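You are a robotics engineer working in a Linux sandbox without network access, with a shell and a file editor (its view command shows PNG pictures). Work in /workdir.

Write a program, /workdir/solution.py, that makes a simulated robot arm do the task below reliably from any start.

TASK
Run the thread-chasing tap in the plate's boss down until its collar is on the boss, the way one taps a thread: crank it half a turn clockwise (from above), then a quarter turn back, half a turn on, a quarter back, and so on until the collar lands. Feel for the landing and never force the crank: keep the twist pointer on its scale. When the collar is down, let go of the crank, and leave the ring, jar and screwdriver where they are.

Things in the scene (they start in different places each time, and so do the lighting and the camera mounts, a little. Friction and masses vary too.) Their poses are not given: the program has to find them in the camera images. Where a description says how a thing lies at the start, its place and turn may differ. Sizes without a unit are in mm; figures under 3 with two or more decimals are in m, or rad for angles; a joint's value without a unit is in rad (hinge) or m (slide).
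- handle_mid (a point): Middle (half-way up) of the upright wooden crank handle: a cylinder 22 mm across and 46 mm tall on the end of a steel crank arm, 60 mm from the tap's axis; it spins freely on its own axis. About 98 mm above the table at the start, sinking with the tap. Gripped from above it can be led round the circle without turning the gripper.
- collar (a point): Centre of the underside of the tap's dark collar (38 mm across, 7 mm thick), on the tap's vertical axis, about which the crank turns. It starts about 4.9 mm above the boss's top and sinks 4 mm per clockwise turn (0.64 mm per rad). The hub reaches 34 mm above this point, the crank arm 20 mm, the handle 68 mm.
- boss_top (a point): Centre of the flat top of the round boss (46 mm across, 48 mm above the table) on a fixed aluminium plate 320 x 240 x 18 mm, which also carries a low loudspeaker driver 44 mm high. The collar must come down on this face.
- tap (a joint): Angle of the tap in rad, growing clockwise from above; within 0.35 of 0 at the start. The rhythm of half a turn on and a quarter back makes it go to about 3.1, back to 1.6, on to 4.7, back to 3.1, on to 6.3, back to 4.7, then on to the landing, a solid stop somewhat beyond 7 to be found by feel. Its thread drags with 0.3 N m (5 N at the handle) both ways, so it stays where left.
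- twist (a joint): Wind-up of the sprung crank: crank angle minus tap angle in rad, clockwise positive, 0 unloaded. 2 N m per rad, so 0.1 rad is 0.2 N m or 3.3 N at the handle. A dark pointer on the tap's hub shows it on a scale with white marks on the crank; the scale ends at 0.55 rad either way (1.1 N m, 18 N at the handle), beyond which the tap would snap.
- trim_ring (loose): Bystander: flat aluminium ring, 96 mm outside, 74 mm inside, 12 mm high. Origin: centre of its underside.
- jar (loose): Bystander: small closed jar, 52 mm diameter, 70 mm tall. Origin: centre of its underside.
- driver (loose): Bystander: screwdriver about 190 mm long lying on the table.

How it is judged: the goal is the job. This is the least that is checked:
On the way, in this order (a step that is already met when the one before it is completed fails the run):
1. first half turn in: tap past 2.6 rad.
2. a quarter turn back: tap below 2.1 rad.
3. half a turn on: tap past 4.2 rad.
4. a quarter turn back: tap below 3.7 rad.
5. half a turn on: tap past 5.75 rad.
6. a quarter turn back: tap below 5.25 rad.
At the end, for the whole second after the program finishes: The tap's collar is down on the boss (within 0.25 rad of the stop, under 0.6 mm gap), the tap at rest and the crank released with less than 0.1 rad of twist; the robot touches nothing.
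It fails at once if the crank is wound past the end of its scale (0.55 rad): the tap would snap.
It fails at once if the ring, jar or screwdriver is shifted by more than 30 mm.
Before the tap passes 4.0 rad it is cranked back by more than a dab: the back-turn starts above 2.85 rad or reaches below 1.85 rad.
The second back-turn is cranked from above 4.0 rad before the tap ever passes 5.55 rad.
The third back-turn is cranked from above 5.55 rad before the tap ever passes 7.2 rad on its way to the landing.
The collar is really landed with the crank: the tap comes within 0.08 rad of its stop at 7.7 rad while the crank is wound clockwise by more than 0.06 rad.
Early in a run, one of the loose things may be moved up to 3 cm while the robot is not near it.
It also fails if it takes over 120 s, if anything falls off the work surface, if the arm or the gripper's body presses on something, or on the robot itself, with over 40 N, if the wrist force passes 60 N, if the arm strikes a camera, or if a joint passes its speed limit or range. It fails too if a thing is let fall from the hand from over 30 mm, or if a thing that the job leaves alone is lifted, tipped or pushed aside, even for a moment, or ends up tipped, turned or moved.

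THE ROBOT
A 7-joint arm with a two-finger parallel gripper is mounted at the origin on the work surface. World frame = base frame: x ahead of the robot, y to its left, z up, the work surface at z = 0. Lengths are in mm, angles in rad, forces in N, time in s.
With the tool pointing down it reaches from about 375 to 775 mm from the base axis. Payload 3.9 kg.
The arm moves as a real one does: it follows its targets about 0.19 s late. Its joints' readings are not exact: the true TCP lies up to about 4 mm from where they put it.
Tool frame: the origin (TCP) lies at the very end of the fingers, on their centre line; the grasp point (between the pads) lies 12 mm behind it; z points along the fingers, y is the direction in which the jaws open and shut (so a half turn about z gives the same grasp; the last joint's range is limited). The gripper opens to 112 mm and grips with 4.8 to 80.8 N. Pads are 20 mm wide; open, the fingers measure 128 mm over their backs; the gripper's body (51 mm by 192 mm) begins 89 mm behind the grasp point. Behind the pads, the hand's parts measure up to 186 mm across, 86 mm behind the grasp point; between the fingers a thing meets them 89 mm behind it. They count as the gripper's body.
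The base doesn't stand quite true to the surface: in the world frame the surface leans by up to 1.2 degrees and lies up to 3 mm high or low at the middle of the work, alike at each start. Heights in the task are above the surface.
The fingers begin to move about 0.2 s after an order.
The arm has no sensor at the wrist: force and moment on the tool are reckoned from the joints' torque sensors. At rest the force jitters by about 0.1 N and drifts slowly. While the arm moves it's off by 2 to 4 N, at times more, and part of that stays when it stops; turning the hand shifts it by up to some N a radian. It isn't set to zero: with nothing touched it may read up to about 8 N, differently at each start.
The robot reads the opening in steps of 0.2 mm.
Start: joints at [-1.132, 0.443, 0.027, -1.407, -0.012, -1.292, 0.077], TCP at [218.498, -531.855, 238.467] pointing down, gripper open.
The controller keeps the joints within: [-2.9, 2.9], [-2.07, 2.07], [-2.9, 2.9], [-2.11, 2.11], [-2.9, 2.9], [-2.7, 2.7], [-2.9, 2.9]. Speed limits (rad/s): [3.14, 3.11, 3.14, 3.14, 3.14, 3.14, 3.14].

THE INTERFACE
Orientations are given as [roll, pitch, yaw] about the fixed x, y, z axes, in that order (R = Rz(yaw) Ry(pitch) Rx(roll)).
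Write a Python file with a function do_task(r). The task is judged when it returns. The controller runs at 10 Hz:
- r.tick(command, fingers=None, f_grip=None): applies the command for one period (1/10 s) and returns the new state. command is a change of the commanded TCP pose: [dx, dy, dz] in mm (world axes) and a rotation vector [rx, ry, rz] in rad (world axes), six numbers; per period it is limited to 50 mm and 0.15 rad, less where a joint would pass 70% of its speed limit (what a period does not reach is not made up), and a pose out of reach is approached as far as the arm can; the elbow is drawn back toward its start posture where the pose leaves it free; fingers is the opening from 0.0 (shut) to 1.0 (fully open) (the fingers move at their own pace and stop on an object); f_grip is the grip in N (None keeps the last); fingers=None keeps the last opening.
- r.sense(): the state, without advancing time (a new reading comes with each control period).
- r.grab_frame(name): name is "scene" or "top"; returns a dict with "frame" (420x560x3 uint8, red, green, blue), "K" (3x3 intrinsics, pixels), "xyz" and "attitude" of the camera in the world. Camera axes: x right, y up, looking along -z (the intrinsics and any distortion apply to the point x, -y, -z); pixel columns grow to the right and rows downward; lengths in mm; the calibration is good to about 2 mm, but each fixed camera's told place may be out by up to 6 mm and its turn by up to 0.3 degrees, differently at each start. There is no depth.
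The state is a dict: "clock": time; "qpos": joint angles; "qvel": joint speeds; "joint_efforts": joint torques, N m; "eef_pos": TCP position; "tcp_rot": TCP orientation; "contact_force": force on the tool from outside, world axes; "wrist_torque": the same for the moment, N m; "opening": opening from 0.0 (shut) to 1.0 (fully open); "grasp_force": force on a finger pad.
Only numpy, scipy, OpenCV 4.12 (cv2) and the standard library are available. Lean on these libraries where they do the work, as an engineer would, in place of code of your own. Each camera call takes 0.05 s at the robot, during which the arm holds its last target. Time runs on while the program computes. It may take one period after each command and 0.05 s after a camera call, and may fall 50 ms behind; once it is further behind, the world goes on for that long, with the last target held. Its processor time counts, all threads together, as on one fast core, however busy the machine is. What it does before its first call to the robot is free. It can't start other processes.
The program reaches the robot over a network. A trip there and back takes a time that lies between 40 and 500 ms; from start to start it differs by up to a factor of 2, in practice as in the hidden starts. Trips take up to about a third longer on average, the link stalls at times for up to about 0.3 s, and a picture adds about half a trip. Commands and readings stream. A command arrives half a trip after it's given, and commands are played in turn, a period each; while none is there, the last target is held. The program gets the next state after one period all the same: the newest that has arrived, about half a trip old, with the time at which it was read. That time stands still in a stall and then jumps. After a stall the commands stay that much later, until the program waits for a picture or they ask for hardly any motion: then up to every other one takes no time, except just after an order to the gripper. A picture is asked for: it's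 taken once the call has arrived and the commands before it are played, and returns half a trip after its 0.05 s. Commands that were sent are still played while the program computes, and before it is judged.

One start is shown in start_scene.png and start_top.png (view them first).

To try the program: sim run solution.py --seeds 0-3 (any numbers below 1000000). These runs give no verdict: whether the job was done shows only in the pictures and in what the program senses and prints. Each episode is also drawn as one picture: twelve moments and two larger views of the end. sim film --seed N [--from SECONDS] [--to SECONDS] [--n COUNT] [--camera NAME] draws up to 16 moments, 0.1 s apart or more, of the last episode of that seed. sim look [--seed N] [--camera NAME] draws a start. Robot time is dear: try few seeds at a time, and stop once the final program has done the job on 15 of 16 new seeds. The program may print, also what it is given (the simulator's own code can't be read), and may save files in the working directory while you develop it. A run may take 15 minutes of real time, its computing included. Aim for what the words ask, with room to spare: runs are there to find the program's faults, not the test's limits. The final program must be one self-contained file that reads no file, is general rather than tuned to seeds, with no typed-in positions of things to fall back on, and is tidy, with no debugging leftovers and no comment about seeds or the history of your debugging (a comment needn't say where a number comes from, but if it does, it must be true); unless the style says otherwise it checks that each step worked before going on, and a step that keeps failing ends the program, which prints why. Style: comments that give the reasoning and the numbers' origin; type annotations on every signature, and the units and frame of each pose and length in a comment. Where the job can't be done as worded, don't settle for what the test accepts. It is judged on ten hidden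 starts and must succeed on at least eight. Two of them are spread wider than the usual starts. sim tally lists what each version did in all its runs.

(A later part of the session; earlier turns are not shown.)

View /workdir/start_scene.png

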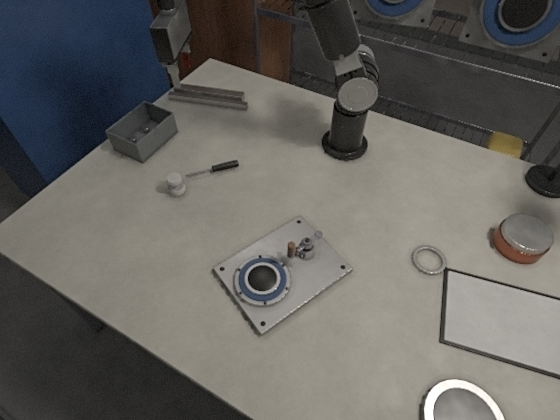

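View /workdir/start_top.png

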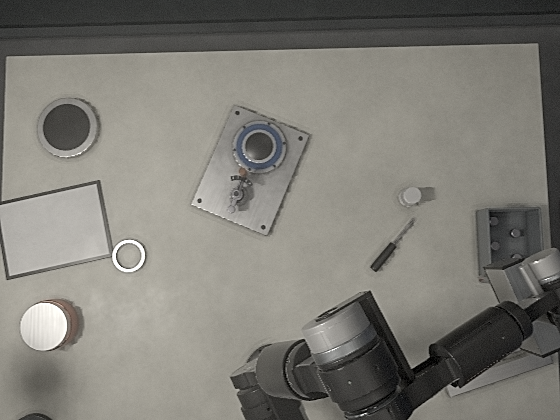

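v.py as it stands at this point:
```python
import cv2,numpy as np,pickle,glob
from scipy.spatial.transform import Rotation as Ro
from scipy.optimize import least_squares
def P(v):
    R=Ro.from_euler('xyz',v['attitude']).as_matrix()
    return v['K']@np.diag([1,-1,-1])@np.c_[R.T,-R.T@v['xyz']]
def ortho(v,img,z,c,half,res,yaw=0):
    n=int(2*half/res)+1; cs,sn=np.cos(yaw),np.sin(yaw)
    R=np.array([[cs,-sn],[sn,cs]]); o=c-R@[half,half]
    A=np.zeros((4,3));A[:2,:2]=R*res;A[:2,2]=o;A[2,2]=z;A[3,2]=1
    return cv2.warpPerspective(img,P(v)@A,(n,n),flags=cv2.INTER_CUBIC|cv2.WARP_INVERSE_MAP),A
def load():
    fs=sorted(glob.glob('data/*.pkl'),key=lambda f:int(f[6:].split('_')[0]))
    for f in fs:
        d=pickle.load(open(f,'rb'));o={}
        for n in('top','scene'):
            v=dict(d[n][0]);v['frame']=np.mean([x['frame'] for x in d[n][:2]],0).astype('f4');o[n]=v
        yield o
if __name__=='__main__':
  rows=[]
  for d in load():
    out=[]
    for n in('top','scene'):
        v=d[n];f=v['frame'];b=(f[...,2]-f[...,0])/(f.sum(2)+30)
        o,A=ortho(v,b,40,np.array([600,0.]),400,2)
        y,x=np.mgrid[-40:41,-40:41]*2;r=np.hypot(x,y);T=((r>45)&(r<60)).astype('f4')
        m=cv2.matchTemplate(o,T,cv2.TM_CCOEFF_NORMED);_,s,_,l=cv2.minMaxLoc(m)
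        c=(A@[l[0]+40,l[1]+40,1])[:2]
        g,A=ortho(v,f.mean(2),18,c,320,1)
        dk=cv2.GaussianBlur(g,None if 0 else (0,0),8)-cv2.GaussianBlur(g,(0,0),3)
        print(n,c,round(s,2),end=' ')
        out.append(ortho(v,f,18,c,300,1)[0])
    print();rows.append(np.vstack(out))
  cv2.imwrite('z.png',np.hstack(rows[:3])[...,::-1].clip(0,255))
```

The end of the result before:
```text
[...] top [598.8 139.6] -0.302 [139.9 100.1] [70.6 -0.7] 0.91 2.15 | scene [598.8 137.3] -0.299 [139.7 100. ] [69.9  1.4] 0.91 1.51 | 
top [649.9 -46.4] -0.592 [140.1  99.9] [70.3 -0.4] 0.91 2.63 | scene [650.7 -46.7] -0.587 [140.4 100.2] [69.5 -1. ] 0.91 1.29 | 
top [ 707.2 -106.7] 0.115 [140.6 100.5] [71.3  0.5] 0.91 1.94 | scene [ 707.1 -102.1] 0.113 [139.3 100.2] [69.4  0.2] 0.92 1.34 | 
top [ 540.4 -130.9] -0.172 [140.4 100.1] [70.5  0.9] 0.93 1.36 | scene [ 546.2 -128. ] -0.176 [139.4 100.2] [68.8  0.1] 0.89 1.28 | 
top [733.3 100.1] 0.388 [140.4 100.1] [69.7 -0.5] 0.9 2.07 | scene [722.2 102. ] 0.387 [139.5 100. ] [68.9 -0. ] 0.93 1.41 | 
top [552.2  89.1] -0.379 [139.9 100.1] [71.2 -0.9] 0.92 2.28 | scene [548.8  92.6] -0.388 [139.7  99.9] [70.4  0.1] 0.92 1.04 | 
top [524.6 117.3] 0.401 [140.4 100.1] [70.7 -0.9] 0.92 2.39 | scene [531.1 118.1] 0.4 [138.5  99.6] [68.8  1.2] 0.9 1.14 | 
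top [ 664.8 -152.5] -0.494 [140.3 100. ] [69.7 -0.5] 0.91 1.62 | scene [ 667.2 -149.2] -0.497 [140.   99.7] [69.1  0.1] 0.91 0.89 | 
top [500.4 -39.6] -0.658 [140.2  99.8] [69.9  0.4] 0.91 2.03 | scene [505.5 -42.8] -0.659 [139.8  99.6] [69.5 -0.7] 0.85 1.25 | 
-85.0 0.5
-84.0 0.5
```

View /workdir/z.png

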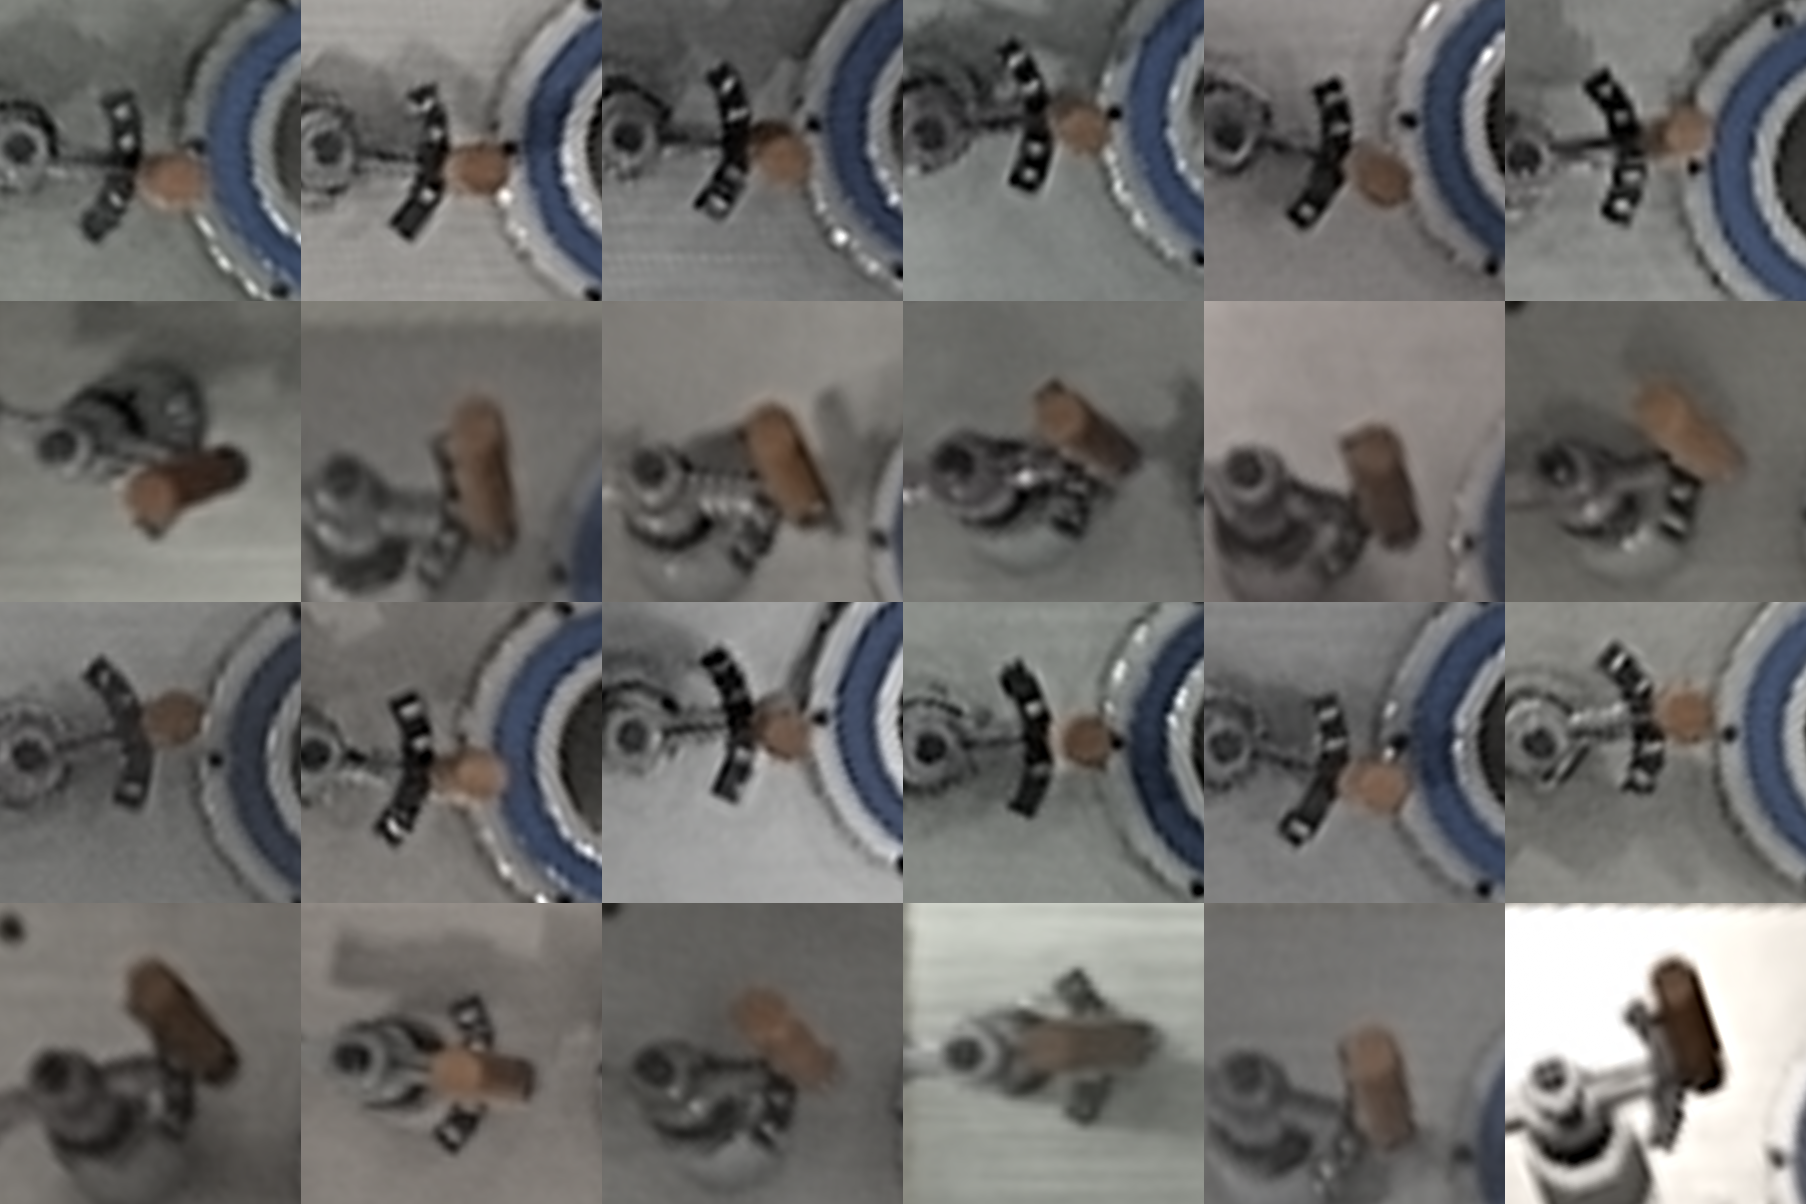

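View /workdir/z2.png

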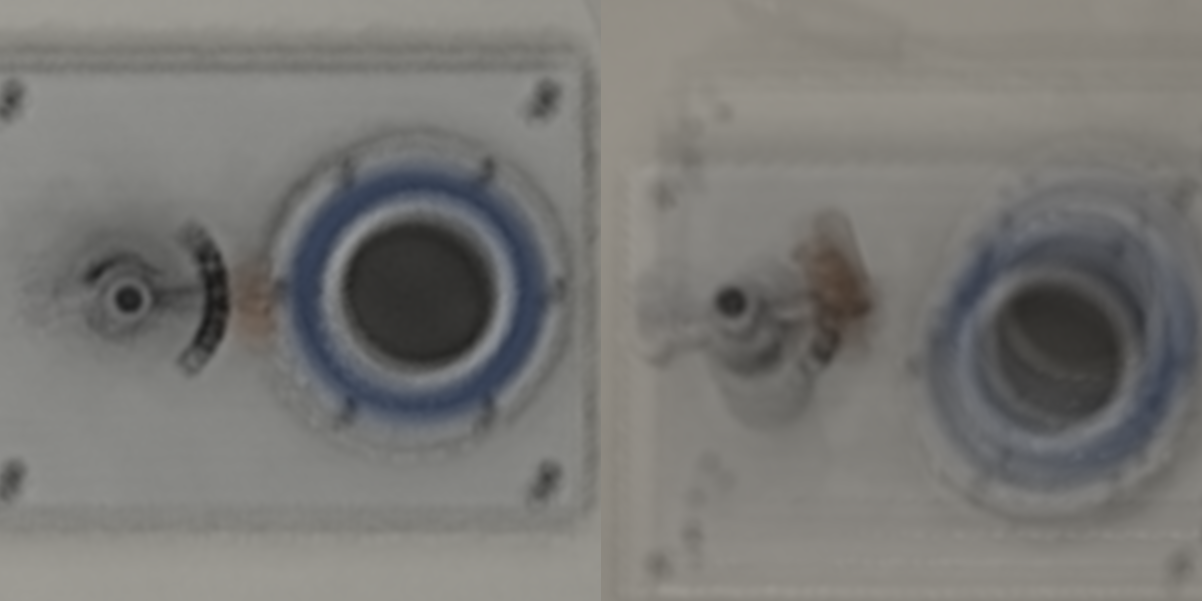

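```bash
cd /workdir; cat > p1.py <<'E'
"""Run a thread-chasing tap down on to its boss: half a turn on, a quarter back, until it lands.

The cameras find the plate and the crank to within about 10 mm.  The fingers then feel out the
handle, and the arm leads it round a circle that is corrected from the measured force as it goes.

Units are mm, rad, N and s.  Positions and forces are in the world (base) frame unless a comment
says otherwise.  A "bearing" is anticlockwise from world x; a "crank angle" is clockwise from the
plate's long axis, as the task counts the tap's angle.
"""
from dataclasses import dataclass
from typing import Any

import cv2
import numpy as np
from scipy.ndimage import map_coordinates
from scipy.spatial.transform import Rotation

Array = np.ndarray
State = dict[str, Any]

# From the task description.  Heights are in mm above the table.
CRANK_RADIUS = 60.0                         # mm
HANDLE_DIAMETER = 22.0                      # mm
HANDLE_MID_Z = 98.0
PLATE_TOP_Z = 18.0
PITCH = 4.0 / (2 * np.pi)                   # mm of sinking per rad
SPRING = 2000.0 / CRANK_RADIUS              # N at the handle per rad of twist (2 N m per rad)
DRAG_TWIST = 0.15                           # rad: 0.3 N m of thread drag on that spring
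STOP_ANGLE = 7.7                            # rad; used only to bound the search by feel
FULL_OPENING = 112.0                        # mm
PERIOD = 0.1                                # s

# The plate's layout, measured in rectified pictures.  mm in the plate frame: origin midway
# between the four dark corner screws, x along the plate toward the loudspeaker.
SCREWS = np.array([[140.0, 100.0], [140.0, -100.0], [-140.0, -100.0], [-140.0, 100.0]])
SPEAKER = np.array([70.0, 0.0])
TAP_AXIS = np.array([-85.0, 0.0])
BLUE_RING_RADII = (50.0, 66.0)
BLUE_RING_Z = 35.0                          # mm above the table


class StepFailed(Exception):
    """A step's check failed; the message says why."""


def unit(bearing: float) -> Array:
    """Horizontal unit vector (x, y) with the given bearing."""
    return np.array([np.cos(bearing), np.sin(bearing)])


def turned(points: Array, yaw: float) -> Array:
    """Points (..., 2) turned anticlockwise about the origin."""
    c, s = unit(yaw)
    return points @ np.array([[c, s], [-s, c]])


def wrapped(angle: float, period: float = 2 * np.pi) -> float:
    """The equivalent angle nearest to zero."""
    return (angle + period / 2) % period - period / 2


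# ---------------------------------------------------------------------------------- seeing

@dataclass
class Sighting:
    axis: Array     # tap axis, world (x, y), mm
    yaw: float      # bearing of the plate's x axis, rad
    angle: float    # crank angle, rad


def plan_view(view: State, image: Array, z: float, centre: Array, half: int, scale: float) -> Array:
    """Resample a camera image on the level plane at world height z (mm).

    Columns run along world x and rows along world y, `scale` mm apart; pixel (half, half) is at
    the world (x, y) point `centre` (mm).
    """
    to_camera = Rotation.from_euler("xyz", view["attitude"]).as_matrix().T
    project = view["K"] @ np.diag([1, -1, -1]) @ np.c_[to_camera, -to_camera @ view["xyz"]]
    x0, y0 = centre - half * scale
    plane = np.array([[scale, 0, x0], [0, scale, y0], [0, 0, z], [0, 0, 1]])
    return cv2.warpPerspective(image, project @ plane, (2 * half + 1,) * 2,
                               flags=cv2.INTER_LINEAR | cv2.WARP_INVERSE_MAP,
                               borderMode=cv2.BORDER_REPLICATE)


def find_speaker(view: State, redness: Array) -> Array:
    """World (x, y) in mm of the loudspeaker's blue ring, searched over all the arm can reach."""
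    centre, half, scale = np.array([500.0, 0.0]), 200, 3.0
    blueness = -plan_view(view, redness, BLUE_RING_Z, centre, half, scale)
    reach = 27
    radius = scale * np.hypot(*np.mgrid[-reach:reach + 1, -reach:reach + 1])
    ring = ((radius > BLUE_RING_RADII[0]) & (radius < BLUE_RING_RADII[1])).astype(np.float32)
    # Faint noise keeps the normalised match defined where the picture is blank.
    blueness += np.random.default_rng(0).normal(0, 0.002, blueness.shape).astype(np.float32)
    _, score, _, corner = cv2.minMaxLoc(cv2.matchTemplate(blueness, ring, cv2.TM_CCOEFF_NORMED))
    if score < 0.6:  # the real ring scores about 0.9
        raise StepFailed(f"no loudspeaker in the picture (match {score:.2f})")
    return centre + scale * (np.array(corner) + reach - half)


def find_plate(view: State, brightness: Array, speaker: Array) -> tuple[Array, float]:
    """The plate's centre (world x, y, mm) and bearing, from the screws round the loudspeaker."""
    half, slack = 260, 8  # 1 mm pixels; a screw may lie `slack` from where the ring puts it
    plan = plan_view(view, np.log(brightness), PLATE_TOP_Z, speaker, half, 1.0)
    spots = cv2.GaussianBlur(plan, (0, 0), 8) - cv2.GaussianBlur(plan, (0, 0), 3)
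    nearby = cv2.dilate(spots, np.ones((2 * slack + 1,) * 2, np.uint8))
    layouts = [turned(SCREWS - SPEAKER, yaw) + half for yaw in np.arange(-np.pi, np.pi, 0.01)]
    # Rank by the second-faintest screw: one may be hidden, and one dark thing must not decide.
    darkness = np.sort(map_coordinates(nearby, np.transpose(layouts)[::-1], order=1), axis=0)
    layout = layouts[np.argmax(darkness[0] + darkness[1])]

    screws = []
    for guess in np.rint(layout).astype(int):
        x, y = corner = guess - 2 * slack
        patch = spots[y:y + 4 * slack + 1, x:x + 4 * slack + 1]
        core = np.maximum(patch - 0.6 * patch.max(), 0)
        moments = cv2.moments(core)
        mass = max(moments["m00"], 1e-9)
        screws.append(corner + np.array([moments["m10"], moments["m01"]]) / mass)
    fit, inliers = cv2.estimateAffinePartial2D(SCREWS, np.array(screws), ransacReprojThreshold=4.0)
    if fit is None or inliers.sum() < 3 or abs(np.hypot(*fit[:, 0]) - 1) > 0.03:
        raise StepFailed("the plate's corner screws were not found")
    return speaker + fit[:, 2] - half, float(np.arctan2(fit[1, 0], fit[0, 0]))


def find_handle(view: State, redness: Array, axis: Array) -> Array:
    """The wooden handle's offset from the tap's axis (world x, y, mm): the brown thing near it."""
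    half = 90  # 1 mm pixels
    plan = cv2.GaussianBlur(plan_view(view, redness, HANDLE_MID_Z, axis, half, 1.0), (0, 0), 2)
    plan -= np.median(plan)
    _, peak, _, (x, y) = cv2.minMaxLoc(plan)
    _, labels = cv2.connectedComponents((plan > 0.4 * peak).astype(np.uint8))
    offset = np.argwhere(labels == labels[y, x]).mean(axis=0)[::-1] - half
    if peak < 0.06 or abs(np.linalg.norm(offset) - CRANK_RADIUS) > 12:
        raise StepFailed("no wooden handle on the crank's circle")
    return offset


def sight(view: State) -> Sighting:
    """Where one camera sees the tap."""
    rgb = view["frame"].astype(np.float32)
    brightness = rgb.sum(axis=2) + 30  # the offset keeps noise in dark places from counting
    redness = (rgb[..., 0] - rgb[..., 2]) / brightness
    centre, yaw = find_plate(view, brightness, find_speaker(view, redness))
    axis = centre + turned(TAP_AXIS, yaw)
    handle = find_handle(view, redness, axis)
    return Sighting(axis, yaw, wrapped(yaw - np.arctan2(handle[1], handle[0])))

E
cat > tv.py <<'E'
import pickle,glob,time,numpy as np,importlib,sys
import p1 as S
for f in sorted(glob.glob('data/*.pkl'),key=lambda f:int(f[6:].split('_')[0])):
    d=pickle.load(open(f,'rb'))
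    for n in('top','scene'):
        for v in d[n][:2]:
            t=time.process_time()
            try: s=S.sight(v);print(s.axis.round(1),'%.3f %.3f'%(s.yaw,s.angle),end=' | ')
            except S.StepFailed as e: print(e,end=' | ')
    print(round(time.process_time()-t,3))
E
python3 tv.py
cat > e1.py <<'E'
import pickle
def do_task(r):
    L=[];tag=['']
    a=sight(r.grab_frame('top'));b=sight(r.grab_frame('scene'))
    axis=(a.axis+b.axis)/2;be=(a.yaw+b.yaw)/2-a.angle
    s=r.sense();cmd=np.r_[s['eef_pos'],s['tcp_rot'][2]]
    def tick(p,f=None,g=None):
        d=p-cmd;s=r.tick([*d[:3],0,0,d[3]],f,g);cmd[:]=p;L.append((tag[0],cmd.copy(),s));return s
    def wait(n,f=None,g=None):
        for i in range(n): s=tick(cmd.copy(),f,g)
        return s
    def go(p,n):
        p0=cmd.copy()
        for i in range(1,n+1):
            u=i/n;tick(p0+(p-p0)*u*u*(3-2*u))
    def rep(t):
        F=np.mean([x[2]['contact_force'] for x in L[-3:]],0);s=L[-1][2];e=s['eef_pos']-cmd[:3]
        print(t,'t %.1f'%s['clock'],'F rtz',np.r_[turned(F[:2],-be),F[2]].round(2),'err',np.r_[turned(e[:2],-be),e[2]].round(2),'op %.1f g %.1f'%(s['opening']*112,s['grasp_force']),s['tcp_rot'].round(3))
    h=axis+60*unit(be);az=np.arctan2(h[1],h[0]);y1=az+wrapped(be+np.pi/2-az,np.pi)
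    wait(1,60/112,20)
    go(np.r_[h,170,y1],35);go(np.r_[h,97,y1],15);wait(12);rep('down');print(L[-1][2]['qpos'])
    for i in range(2):
        wait(8,0,5);rep('probe')
    wait(10,60/112);rep('open')
    y2=az+wrapped(be-az,np.pi)
    go(np.r_[h,97,y2],20);wait(12);rep('turned')
    for i in range(2):
        wait(8,0,5);rep('close')
    wait(10,0,30);rep('firm')
    p0=cmd.copy()
    for nm,d in(('t',np.r_[unit(be+np.pi/2)*3,0,0]),('r',np.r_[unit(be)*.7,0,0]),('z',np.r_[0,0,.5,0])):
        for sg in(1,-1,0):
            go(p0+sg*d,5);wait(12);rep(nm+str(sg))
    wait(10,60/112);rep('open')
    pickle.dump(L,open('e1.pkl','wb'))
E
cat p1.py e1.py > exp.py; sim run exp.py --seeds 11
```

```text
[488.8 115.6] 0.630 -0.207 | [488.9 115.6] 0.630 -0.210 | [497.  106.3] 0.627 -0.232 | [496.9 106.3] 0.627 -0.230 | 0.025
[ 448.7 -143.8] -0.679 -0.120 | [ 448.7 -143.8] -0.680 -0.123 | [ 435.3 -147.3] -0.682 -0.136 | [ 435.3 -147.4] -0.681 -0.139 | 0.024
[534.4  46.6] -0.571 -0.058 | [534.3  46.7] -0.571 -0.060 | [526.1  52.1] -0.574 -0.085 | [526.1  52.1] -0.574 -0.084 | 0.022
[517.9 165.1] -0.303 0.106 | [517.9 165.1] -0.303 0.101 | [517.1 162.2] -0.300 0.175 | [517.1 162.2] -0.299 0.179 | 0.025
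[579.7   0.9] -0.592 -0.230 | [579.7   0.9] -0.592 -0.232 | [579.5  -0. ] -0.587 -0.217 | [579.5  -0. ] -0.587 -0.215 | 0.023
[ 623.  -116.4] 0.114 0.139 | [ 623.1 -116.5] 0.115 0.141 | [ 622.3 -112.1] 0.113 0.121 | [ 622.2 -112.2] 0.114 0.119 | 0.023
[ 456.8 -116.4] -0.171 0.243 | [ 456.8 -116.4] -0.172 0.243 | [ 462.  -113.5] -0.176 0.220 | [ 462.  -113.6] -0.176 0.219 | 0.022
[655.  68.] 0.388 -0.157 | [654.8  68.1] 0.388 -0.149 | [643.1  69.7] 0.387 -0.141 | [643.1  69.7] 0.387 -0.142 | 0.023
[473.5 120.6] -0.379 0.089 | [473.5 120.6] -0.379 0.085 | [469.7 124.5] -0.388 0.100 | [469.6 124.6] -0.388 0.102 | 0.022
[446.6  84.1] 0.401 0.062 | [446.5  84.2] 0.401 0.061 | [452.2  84.8] 0.400 0.054 | [452.2  84.8] 0.400 0.053 | 0.023
[ 590.3 -112.3] -0.494 -0.246 | [ 590.2 -112.3] -0.493 -0.245 | [ 592.1 -109.2] -0.497 -0.220 | [ 592.1 -109.2] -0.496 -0.219 | 0.022
[433.4  12.4] -0.658 0.215 | [433.2  12.3] -0.658 0.212 | [437.8   8.8] -0.659 0.152 | [437.8   8.8] -0.659 0.152 | 0.023
seed 11: ran (33.57 s)
  peaks (forces smoothed over 0.04 s; joint_speed as a share of its limit): {'wrist_N': 11.06, 'joint_speed': 0.33}
  printed:
    down t 7.2 F rtz [-3.58  2.91 -1.47] err [ 0.08 -0.45  0.43] op 59.9 g 0.0 [-3.141  0.     0.697]
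    [-0.0569113   0.39018352  0.08055728 -1.90629625 -0.04086837 -0.84715752
     -0.65232394]
    probe t 8.0 F rtz [-3.05  2.37 -1.29] err [0.55 0.11 0.64] op 34.1 g 0.0 [ 3.141e+00 -1.000e-03  6.970e-01]
    probe t 8.8 F rtz [-3.85  2.4  -2.71] err [ 0.32 -0.09  0.58] op 21.8 g 5.0 [ 3.142 -0.     0.697]
    open t 9.8 F rtz [-2.96  2.05 -1.22] err [ 0.55 -0.08  0.73] op 59.7 g 0.0 [ 3.141 -0.     0.697]
    turned t 13.0 F rtz [-0.66  0.26 -2.29] err [ 0.23 -0.22  0.62] op 59.9 g 0.0 [ 3.141e+00  1.000e-03 -8.740e-01]
    close t 13.8 F rtz [-1.32  0.48 -2.69] err [ 0.31 -0.19  0.62] op 40.5 g 0.0 [ 3.142  0.    -0.874]
    close t 14.6 F rtz [-1.23  3.8  -2.44] err [ 0.41 -0.01  0.68] op 21.8 g 5.0 [-3.141 -0.    -0.874]
    firm t 15.6 F rtz [-0.71  3.79 -1.05] err [ 0.39 -0.17  0.67] op 21.5 g 30.0 [-3.142 -0.    -0.874]
    t1 t 17.3 F rtz [0.97 1.56 2.68] err [ 0.63 -0.48  0.58] op 21.5 g 29.9 [-3.142e+00 -1.000e-03 -8.740e-01]
    t-1 t 19.0 F rtz [ 0.43  5.38 -1.84] err [ 0.15 -0.1   0.61] op 21.5 g 30.0 [-3.142  0.    -0.872]
    t0 t 20.7 F rtz [ 1.41  2.64 -4.03] err [0.2  0.07 0.88] op 21.5 g 30.0 [-3.14e+00 -1.00e-03 -8.74e-01]
    r1 t 22.4 F rtz [-3.54  2.81 -4.33] err [ 0.09 -0.24  0.63] op 21.5 g 30.0 [ 3.141e+00  1.000e-03 -8.740e-01]
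    r-1 t 24.1 F rtz [-0.51  2.38  3.09] err [1.36 0.08 0.47] op 21.5 g 30.0 [ 3.141e+00 -1.000e-03 -8.730e-01]
    r0 t 25.8 F rtz [2.58 1.58 3.66] err [ 0.35 -0.01  0.57] op 21.5 g 30.0 [-3.141 -0.    -0.874]
    z1 t 27.5 F rtz [2.29 1.38 4.82] err [ 0.54  0.14 -0.02] op 21.5 g 30.0 [-3.141 -0.    -0.873]
    z-1 t 29.2 F rtz [0.39 1.14 4.22] err [ 0.56 -0.15  0.98] op 21.5 g 30.0 [-3.141 -0.    -0.875]
    z0 t 30.9 F rtz [0.74 0.68 6.55] err [ 0.58 -0.03  0.44] op 21.5 g 30.0 [ 3.141e+00 -1.000e-03 -8.730e-01]
    open t 31.9 F rtz [-0.26 -0.96 -0.54] err [-0.87 -1.77 -0.13] op 59.4 g 0.0 [ 3.138e+00  3.000e-03 -8.740e-01]
seed 11 drawn, picture: /workdir/pics/film_13_11.png
1 run
```

```bash
cd /workdir; python3 -c "import matplotlib; print(matplotlib.__version__)"; python3 -c "
import pickle,numpy as np
from p1 import turned
np.set_printoptions(suppress=True,precision=2,linewidth=150)
L=pickle.load(open('e1.pkl','rb'));be=-.874
p0=L[130][1][:3]
for _,c,s in L[45:90]+L[165:]:
    f=lambda v:np.r_[turned(v[:2],-be),v[2]]
    print('%.2f'%s['clock'],f(c[:3]-p0),f(s['eef_pos']-p0),f(s['contact_force']),'%.1f'%(s['opening']*112))
"
```

View /workdir/pics/film_13_11.png

```text
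5.47 [ 0.    0.   18.93] [ 1.89  1.32 57.75] [-1.57  1.47 -1.03] 59.9
5.56 [ 0.   0.  12.8] [ 1.29  0.74 51.9 ] [-1.79  1.39 -1.37] 59.9
5.67 [0.   0.   7.59] [ 0.85  0.35 43.51] [-1.01  2.25 -0.85] 59.9
5.77 [0.   0.   3.55] [ 0.64  0.16 36.82] [ 0.17  2.38 -0.18] 59.9
5.88 [0.   0.   0.93] [ 0.51  0.03 29.05] [ 0.58  1.83 -0.72] 59.9
5.97 [0. 0. 0.] [ 0.42 -0.05 22.73] [-0.42  2.57  0.1 ] 59.9
6.07 [0. 0. 0.] [ 0.34 -0.12 16.42] [-1.59  2.88 -0.6 ] 59.9
6.17 [0. 0. 0.] [ 0.32 -0.15 10.92] [-2.77  1.65 -0.42] 59.9
6.27 [0. 0. 0.] [ 0.27 -0.17  6.44] [-2.89  1.74 -0.05] 59.9
6.38 [0. 0. 0.] [ 0.25 -0.22  3.12] [-2.19  1.72 -0.57] 59.9
6.47 [0. 0. 0.] [ 0.21 -0.25  1.53] [-1.98  2.16 -0.4 ] 59.9
6.57 [0. 0. 0.] [-0.06 -0.6   0.76] [-2.64  2.05 -0.05] 59.9
6.64 [0. 0. 0.] [-0.38 -1.05  0.33] [-3.28  2.38 -0.07] 59.9
6.78 [0. 0. 0.] [-1.08 -1.9  -0.29] [-2.93  2.11 -1.36] 59.9
6.88 [0. 0. 0.] [-1.17 -1.99 -0.41] [-3.28  2.65 -2.03] 59.9
6.97 [0. 0. 0.] [-0.57 -1.26 -0.01] [-3.17  3.12 -1.84] 59.9
7.04 [0. 0. 0.] [-0.27 -0.83  0.21] [-3.85  3.17 -1.42] 59.9
7.17 [0. 0. 0.] [ 0.08 -0.45  0.43] [-3.71  2.43 -1.14] 59.9
7.27 [0. 0. 0.] [ 0.22 -0.27  0.51] [-3.89  2.68 -1.41] 59.9
7.38 [0. 0. 0.] [ 0.31 -0.16  0.55] [-3.56  2.57 -1.34] 59.9
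7.46 [0. 0. 0.] [ 0.38 -0.09  0.61] [-3.36  2.35 -1.19] 59.9
7.57 [0. 0. 0.] [ 0.4  -0.02  0.6 ] [-3.3   2.35 -1.07] 59.9
7.67 [0. 0. 0.] [0.44 0.   0.62] [-3.3   2.38 -1.03] 59.9
7.78 [0. 0. 0.] [0.47 0.05 0.62] [-3.11  2.3  -1.07] 57.3
7.86 [0. 0. 0.] [0.53 0.06 0.63] [-2.95  2.53 -1.47] 48.5
7.97 [0. 0. 0.] [0.55 0.12 0.64] [-3.08  2.29 -1.33] 34.1
8.06 [0. 0. 0.] [0.58 0.14 0.64] [-3.06  2.35 -1.29] 23.7
8.18 [0. 0. 0.] [0.32 0.22 0.53] [-3.2   2.68 -1.32] 21.8
8.28 [0. 0. 0.] [0.35 0.2  0.53] [-3.34  2.57 -1.33] 21.8
8.34 [0. 0. 0.] [0.38 0.23 0.55] [-3.5   2.48 -1.51] 21.8
8.45 [0. 0. 0.] [0.37 0.24 0.52] [-3.78  2.3  -1.63] 21.8
8.57 [0. 0. 0.] [0.34 0.01 0.56] [-3.76  2.46 -2.45] 21.8
8.67 [0. 0. 0.] [ 0.33 -0.03  0.58] [-3.84  2.36 -2.74] 21.8
8.78 [0. 0. 0.] [ 0.32 -0.09  0.58] [-3.97  2.38 -2.94] 21.8
8.87 [0. 0. 0.] [ 0.3  -0.14  0.58] [-3.95  2.38 -2.94] 21.8
8.97 [0. 0. 0.] [ 0.3  -0.18  0.59] [-3.92  2.31 -3.04] 21.8
9.06 [0. 0. 0.] [ 0.31 -0.17  0.61] [-3.87  2.34 -3.17] 21.8
9.18 [0. 0. 0.] [ 0.3  -0.19  0.62] [-3.87  2.23 -3.13] 21.8
9.28 [0. 0. 0.] [ 0.26 -0.16  0.61] [-3.8   2.18 -3.22] 21.8
9.33 [0. 0. 0.] [ 0.28 -0.18  0.61] [-3.95  2.43 -3.58] 22.0
9.46 [0. 0. 0.] [ 0.99 -0.23  0.95] [-2.86  1.83 -1.21] 33.4
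9.57 [0. 0. 0.] [ 0.79 -0.13  0.89] [-2.78  1.76 -1.54] 46.6
9.68 [0. 0. 0.] [ 0.59 -0.12  0.76] [-2.91  2.13 -1.14] 57.8
9.78 [0. 0. 0.] [ 0.55 -0.08  0.73] [-3.19  2.26 -0.97] 59.7
9.88 [0. 0. 0.] [ 0.48 -0.09  0.66] [-3.25  2.24 -0.93] 59.9
17.47 [-0.    0.89  0.  ] [0.6  2.92 0.64] [1.07 0.87 0.71] 21.5
17.57 [ 0.   -0.89  0.  ] [0.61 3.11 0.66] [ 1.11  1.42 -0.3 ] 21.5
17.68 [ 0.   -2.38  0.  ] [0.62 3.33 0.72] [ 1.29  1.76 -1.28] 21.5
17.76 [ 0. -3.  0.] [0.64 3.48 0.76] [ 0.64  1.8  -2.24] 21.5
17.87 [ 0. -3.  0.] [0.55 2.9  0.71] [ 1.36  1.97 -0.65] 21.5
17.97 [ 0. -3.  0.] [0.39 1.8  0.76] [ 1.9   2.77 -1.09] 21.5
18.07 [ 0. -3.  0.] [0.12 0.22 0.8 ] [ 2.84  3.84 -2.  ] 21.5
18.17 [ 0. -3.  0.] [ 0.11 -1.01  0.75] [ 2.21  4.15 -2.21] 21.5
18.27 [ 0. -3.  0.] [-0.   -1.91  0.71] [ 2.34  4.8  -2.12] 21.5
18.36 [ 0. -3.  0.] [ 0.02 -2.5   0.69] [ 2.2   4.83 -2.19] 21.5
18.48 [ 0. -3.  0.] [ 0.05 -2.74  0.68] [ 1.53  4.77 -2.25] 21.5
18.57 [ 0. -3.  0.] [ 0.09 -2.87  0.65] [ 1.36  4.96 -2.01] 21.5
18.66 [ 0. -3.  0.] [ 0.08 -2.94  0.61] [ 1.25  5.21 -2.18] 21.5
18.77 [ 0. -3.  0.] [ 0.11 -3.01  0.62] [ 0.76  5.4  -1.83] 21.5
18.86 [ 0. -3.  0.] [ 0.13 -3.07  0.61] [ 0.4   5.44 -1.88] 21.5
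18.98 [ 0. -3.  0.] [ 0.16 -3.1   0.61] [ 0.13  5.31 -1.82] 21.5
19.07 [ 0.   -2.69  0.  ] [ 0.17 -3.14  0.6 ] [-0.04  5.29 -1.92] 21.5
19.15 [ 0.   -1.94  0.  ] [ 0.16 -3.14  0.6 ] [-0.04  5.46 -2.03] 21.5
19.23 [ 0.   -1.06  0.  ] [ 0.17 -3.17  0.59] [ 0.09  5.63 -2.25] 21.5
19.37 [ 0.   -0.31  0.  ] [ 0.19 -3.16  0.61] [-0.06  5.57 -2.13] 21.5
19.48 [0. 0. 0.] [ 0.18 -3.19  0.58] [-0.2   5.62 -2.19] 21.5
19.57 [0. 0. 0.] [ 0.2  -3.06  0.59] [ 0.03  5.47 -1.61] 21.5
19.68 [0. 0. 0.] [ 0.2  -2.92  0.58] [ 0.71  5.34 -0.78] 21.5
19.77 [0. 0. 0.] [ 0.16 -2.71  0.58] [2.03 4.59 0.45] 21.5
19.86 [0. 0. 0.] [ 0.1  -2.52  0.55] [3.21 4.18 1.93] 21.5
19.98 [0. 0. 0.] [ 0.08 -2.28  0.55] [4.11 3.92 2.74] 21.5
20.07 [0. 0. 0.] [ 0.09 -1.9   0.62] [4.01 3.61 1.82] 21.5
20.18 [0. 0. 0.] [ 0.17 -1.78  0.61] [3.65 3.74 1.15] 21.5
20.27 [0. 0. 0.] [ 0.17 -1.48  0.64] [2.67 3.84 0.02] 21.5
20.34 [0. 0. 0.] [ 0.18 -1.06  0.71] [ 2.08  3.51 -1.84] 21.5
20.47 [0. 0. 0.] [ 0.16 -0.46  0.82] [ 1.76  2.86 -3.69] 21.5
20.53 [0. 0. 0.] [ 0.2  -0.25  0.85] [ 1.61  2.78 -3.83] 21.5
20.68 [0. 0. 0.] [0.2  0.07 0.88] [ 0.85  2.28 -4.56] 21.5
20.77 [0.07 0.   0.  ] [0.28 0.1  0.86] [ 0.19  2.51 -5.08] 21.5
20.85 [0.25 0.   0.  ] [0.22 0.02 0.87] [ 0.59  2.37 -4.24] 21.5
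20.96 [0.45 0.   0.  ] [ 0.27 -0.11  0.87] [ 0.08  2.27 -4.27] 21.5
21.07 [0.63 0.   0.  ] [ 0.27 -0.16  0.84] [-0.01  2.22 -3.75] 21.5
21.13 [0.7 0.  0. ] [ 0.31 -0.16  0.84] [-0.1   2.19 -3.71] 21.5
21.26 [0.7 0.  0. ] [0.27 0.04 0.87] [ 0.07  2.73 -4.36] 21.5
21.37 [0.7 0.  0. ] [0.38 0.   0.85] [-0.74  2.39 -4.89] 21.5
21.46 [0.7 0.  0. ] [0.44 0.02 0.82] [-0.97  2.6  -4.71] 21.5
21.56 [0.7 0.  0. ] [ 0.44 -0.17  0.81] [-1.43  2.42 -4.39] 21.5
21.67 [0.7 0.  0. ] [ 0.5  -0.26  0.76] [-2.29  2.63 -4.77] 21.5
21.77 [0.7 0.  0. ] [ 0.56 -0.26  0.75] [-2.68  2.64 -4.71] 21.5
21.88 [0.7 0.  0. ] [ 0.6  -0.24  0.74] [-2.92  2.7  -4.6 ] 21.5
21.98 [0.7 0.  0. ] [ 0.64 -0.28  0.69] [-3.21  2.64 -4.46] 21.5
22.07 [0.7 0.  0. ] [ 0.71 -0.25  0.71] [-3.31  2.68 -4.44] 21.5
22.18 [0.7 0.  0. ] [ 0.74 -0.24  0.68] [-3.4   2.75 -4.39] 21.5
22.27 [0.7 0.  0. ] [ 0.77 -0.24  0.66] [-3.63  2.85 -4.37] 21.5
22.37 [0.7 0.  0. ] [ 0.79 -0.24  0.63] [-3.58  2.83 -4.23] 21.5
22.48 [0.55 0.   0.  ] [ 0.84 -0.21  0.61] [-3.78  3.2  -4.09] 21.5
22.56 [0.21 0.   0.  ] [ 0.86 -0.2   0.61] [-3.85  3.01 -4.05] 21.5
22.66 [-0.21 -0.    0.  ] [ 0.91 -0.2   0.61] [-3.87  3.04 -3.88] 21.5
22.74 [-0.55 -0.    0.  ] [ 0.9  -0.16  0.58] [-4.04  3.09 -3.64] 21.5
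22.88 [-0.7 -0.   0. ] [ 0.94 -0.16  0.54] [-3.96  3.25 -3.56] 21.5
22.98 [-0.7 -0.   0. ] [ 0.96 -0.09  0.56] [-3.73  3.08 -3.22] 21.5
23.07 [-0.7 -0.   0. ] [ 0.98 -0.07  0.55] [-3.45  2.81 -3.03] 21.5
23.16 [-0.7 -0.   0. ] [ 0.95 -0.    0.56] [-3.    2.84 -2.71] 21.5
23.27 [-0.7 -0.   0. ] [0.92 0.07 0.55] [-2.85  2.54 -2.35] 21.5
23.38 [-0.7 -0.   0. ] [0.89 0.14 0.55] [-2.87  2.7  -2.14] 21.5
23.48 [-0.7 -0.   0. ] [0.82 0.08 0.48] [-1.74  2.77  0.12] 21.5
23.57 [-0.7 -0.   0. ] [ 0.98 -0.04  0.3 ] [-1.26  2.51  3.75] 21.5
23.67 [-0.7 -0.   0. ] [ 1.03 -0.12  0.24] [-1.23  2.63  5.07] 21.5
23.77 [-0.7 -0.   0. ] [ 1.05 -0.14  0.24] [-1.27  2.5   4.81] 21.5
23.86 [-0.7 -0.   0. ] [ 0.98 -0.07  0.31] [-1.3   2.55  4.09] 21.5
23.97 [-0.7 -0.   0. ] [0.78 0.11 0.45] [-0.42  2.36  2.39] 21.5
24.07 [-0.7 -0.   0. ] [0.66 0.08 0.47] [0.18 2.21 2.79] 21.5
24.14 [-0.63 -0.    0.  ] [0.62 0.21 0.48] [0.49 2.42 2.47] 21.5
24.25 [-0.45 -0.    0.  ] [0.46 0.26 0.6 ] [1.3  2.54 2.64] 21.5
24.38 [-0.25 -0.    0.  ] [0.33 0.16 0.71] [1.34 2.43 2.2 ] 21.5
24.48 [-0.07 -0.    0.  ] [ 0.26 -0.06  0.67] [1.42 2.13 2.33] 21.5
24.57 [0. 0. 0.] [ 0.22 -0.09  0.7 ] [1.76 2.11 2.14] 21.5
24.68 [0. 0. 0.] [ 0.19 -0.06  0.71] [1.78 1.9  2.39] 21.5
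24.76 [0. 0. 0.] [ 0.23 -0.05  0.7 ] [1.85 1.9  2.21] 21.5
24.88 [0. 0. 0.] [ 0.27 -0.06  0.67] [1.85 1.87 2.11] 21.5
24.96 [0. 0. 0.] [ 0.28 -0.07  0.66] [1.91 1.88 2.08] 21.5
25.06 [0. 0. 0.] [ 0.31 -0.12  0.61] [1.86 2.07 2.21] 21.5
25.16 [0. 0. 0.] [ 0.31 -0.1   0.62] [2.   1.94 2.34] 21.5
25.27 [0. 0. 0.] [ 0.34 -0.04  0.61] [2.22 1.78 2.55] 21.5
25.38 [0. 0. 0.] [ 0.35 -0.08  0.59] [2.28 1.6  2.67] 21.5
25.44 [0. 0. 0.] [ 0.36 -0.04  0.62] [2.47 1.51 2.87] 21.5
25.57 [0. 0. 0.] [ 0.37 -0.03  0.62] [2.5  1.59 3.32] 21.5
25.67 [0. 0. 0.] [ 0.37 -0.01  0.58] [2.59 1.58 3.69] 21.5
25.77 [0. 0. 0.] [ 0.35 -0.01  0.57] [2.67 1.56 3.98] 21.5
25.86 [0.   0.   0.05] [0.35 0.02 0.55] [2.83 1.62 4.21] 21.5
25.98 [0.   0.   0.18] [0.4  0.   0.55] [2.51 1.73 3.93] 21.5
26.04 [0.   0.   0.32] [0.43 0.05 0.58] [2.51 1.79 3.99] 21.5
26.17 [0.   0.   0.45] [0.42 0.04 0.56] [2.36 1.59 4.33] 21.5
26.26 [0.  0.  0.5] [0.47 0.05 0.56] [2.38 1.32 4.32] 21.5
26.35 [0.  0.  0.5] [0.46 0.05 0.54] [2.38 1.38 4.3 ] 21.5
26.48 [0.  0.  0.5] [0.47 0.07 0.54] [2.29 1.38 4.36] 21.5
26.57 [0.  0.  0.5] [0.5  0.08 0.53] [2.33 1.32 4.37] 21.5
26.68 [0.  0.  0.5] [0.48 0.09 0.52] [2.23 1.21 4.42] 21.5
26.76 [0.  0.  0.5] [0.48 0.08 0.51] [2.32 1.37 4.37] 21.5
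26.88 [0.  0.  0.5] [0.48 0.12 0.49] [2.32 1.44 4.46] 21.5
26.98 [0.  0.  0.5] [0.49 0.12 0.49] [2.22 1.28 4.44] 21.5
27.07 [0.  0.  0.5] [0.52 0.13 0.52] [2.35 1.37 4.56] 21.5
27.18 [0.  0.  0.5] [0.51 0.14 0.48] [2.32 1.37 4.59] 21.5
27.27 [0.  0.  0.5] [0.54 0.14 0.49] [2.32 1.41 4.81] 21.5
27.38 [0.  0.  0.5] [0.55 0.14 0.48] [2.31 1.4  4.83] 21.5
27.48 [0.  0.  0.5] [0.54 0.14 0.48] [2.25 1.34 4.83] 21.5
27.56 [0.  0.  0.4] [0.56 0.18 0.49] [2.3  1.4  4.86] 21.5
27.68 [0.   0.   0.15] [0.57 0.18 0.47] [2.47 1.26 4.94] 21.5
27.77 [ 0.    0.   -0.15] [0.6  0.18 0.47] [2.36 1.29 4.84] 21.5
27.87 [ 0.   0.  -0.4] [0.59 0.19 0.46] [2.47 1.31 4.97] 21.5
27.97 [ 0.   0.  -0.5] [0.49 0.28 0.59] [1.18 1.07 1.79] 21.5
28.07 [ 0.   0.  -0.5] [0.43 0.4  0.67] [1.35 1.17 1.57] 21.5
28.18 [ 0.   0.  -0.5] [0.43 0.46 0.69] [1.43 1.27 1.38] 21.5
28.23 [ 0.   0.  -0.5] [0.43 0.45 0.68] [1.41 1.18 1.49] 21.5
28.38 [ 0.   0.  -0.5] [0.4  0.47 0.66] [1.29 1.2  1.68] 21.5
28.47 [ 0.   0.  -0.5] [0.53 0.36 0.65] [-0.08  1.06  0.93] 21.5
28.54 [ 0.   0.  -0.5] [0.52 0.18 0.58] [0.35 1.19 3.  ] 21.5
28.65 [ 0.   0.  -0.5] [0.55 0.02 0.52] [0.13 1.28 3.43] 21.5
28.77 [ 0.   0.  -0.5] [ 0.56 -0.04  0.52] [0.37 1.26 4.03] 21.5
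28.88 [ 0.   0.  -0.5] [ 0.54 -0.04  0.5 ] [0.47 1.35 4.05] 21.5
28.97 [ 0.   0.  -0.5] [ 0.55 -0.06  0.51] [0.53 1.16 4.22] 21.5
29.03 [ 0.   0.  -0.5] [ 0.56 -0.07  0.51] [0.41 1.19 4.22] 21.5
29.18 [ 0.   0.  -0.5] [ 0.56 -0.15  0.48] [0.23 1.08 4.23] 21.5
29.27 [ 0.    0.   -0.45] [ 0.57 -0.14  0.49] [0.02 0.98 4.4 ] 21.5
29.37 [ 0.    0.   -0.32] [ 0.61 -0.22  0.47] [-0.    0.88  4.52] 21.5
29.48 [ 0.    0.   -0.18] [ 0.67 -0.32  0.46] [-0.41  1.16  4.48] 21.5
29.57 [ 0.    0.   -0.05] [ 0.64 -0.28  0.45] [0.08 1.17 5.14] 21.5
29.66 [0. 0. 0.] [ 0.6  -0.19  0.44] [0.55 0.68 5.85] 21.5
29.75 [0. 0. 0.] [ 0.61 -0.21  0.44] [0.62 0.76 5.72] 21.5
29.88 [0. 0. 0.] [ 0.6  -0.18  0.45] [0.53 0.73 5.9 ] 21.5
29.98 [0. 0. 0.] [ 0.61 -0.17  0.44] [0.52 0.66 5.95] 21.5
30.07 [0. 0. 0.] [ 0.59 -0.14  0.45] [0.43 0.74 5.93] 21.5
30.18 [0. 0. 0.] [ 0.61 -0.13  0.44] [0.57 0.61 5.97] 21.5
30.27 [0. 0. 0.] [ 0.57 -0.11  0.44] [0.51 0.54 6.04] 21.5
30.38 [0. 0. 0.] [ 0.57 -0.07  0.43] [0.65 0.45 6.16] 21.5
30.44 [0. 0. 0.] [ 0.59 -0.09  0.43] [0.64 0.52 6.2 ] 21.5
30.57 [0. 0. 0.] [ 0.58 -0.09  0.43] [0.73 0.73 6.49] 21.5
30.64 [0. 0. 0.] [ 0.58 -0.05  0.43] [0.74 0.76 6.47] 21.5
30.77 [0. 0. 0.] [ 0.58 -0.01  0.45] [0.76 0.68 6.56] 21.5
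30.87 [0. 0. 0.] [ 0.58 -0.03  0.44] [0.71 0.59 6.61] 21.5
30.97 [0. 0. 0.] [ 0.67 -0.15  0.42] [0.47 0.91 6.02] 21.5
31.07 [0. 0. 0.] [ 0.64 -0.33  0.43] [0.61 1.07 6.29] 21.5
31.18 [0. 0. 0.] [ 0.63 -0.34  0.43] [0.48 1.01 6.39] 21.5
31.27 [0. 0. 0.] [ 0.63 -0.34  0.4 ] [0.55 1.02 6.48] 21.5
31.37 [0. 0. 0.] [ 0.64 -0.31  0.42] [0.57 0.89 6.34] 21.5
31.47 [0. 0. 0.] [ 0.63 -0.31  0.39] [0.51 1.1  6.56] 21.5
31.57 [0. 0. 0.] [-0.34 -1.12  0.12] [-0.96 -0.28  1.25] 30.1
31.63 [0. 0. 0.] [-0.76 -1.6  -0.08] [-0.32 -1.25 -0.57] 36.9
31.76 [0. 0. 0.] [-0.89 -1.75 -0.13] [-0.28 -0.84 -0.54] 52.6
31.88 [0. 0. 0.] [-0.87 -1.77 -0.13] [-0.19 -0.8  -0.5 ] 59.4
Traceback (most recent call last):
  File "<string>", line 1, in <module>
    import matplotlib; print(matplotlib.__version__)
    ^^^^^^^^^^^^^^^^^
ModuleNotFoundError: No module named 'matplotlib'
```

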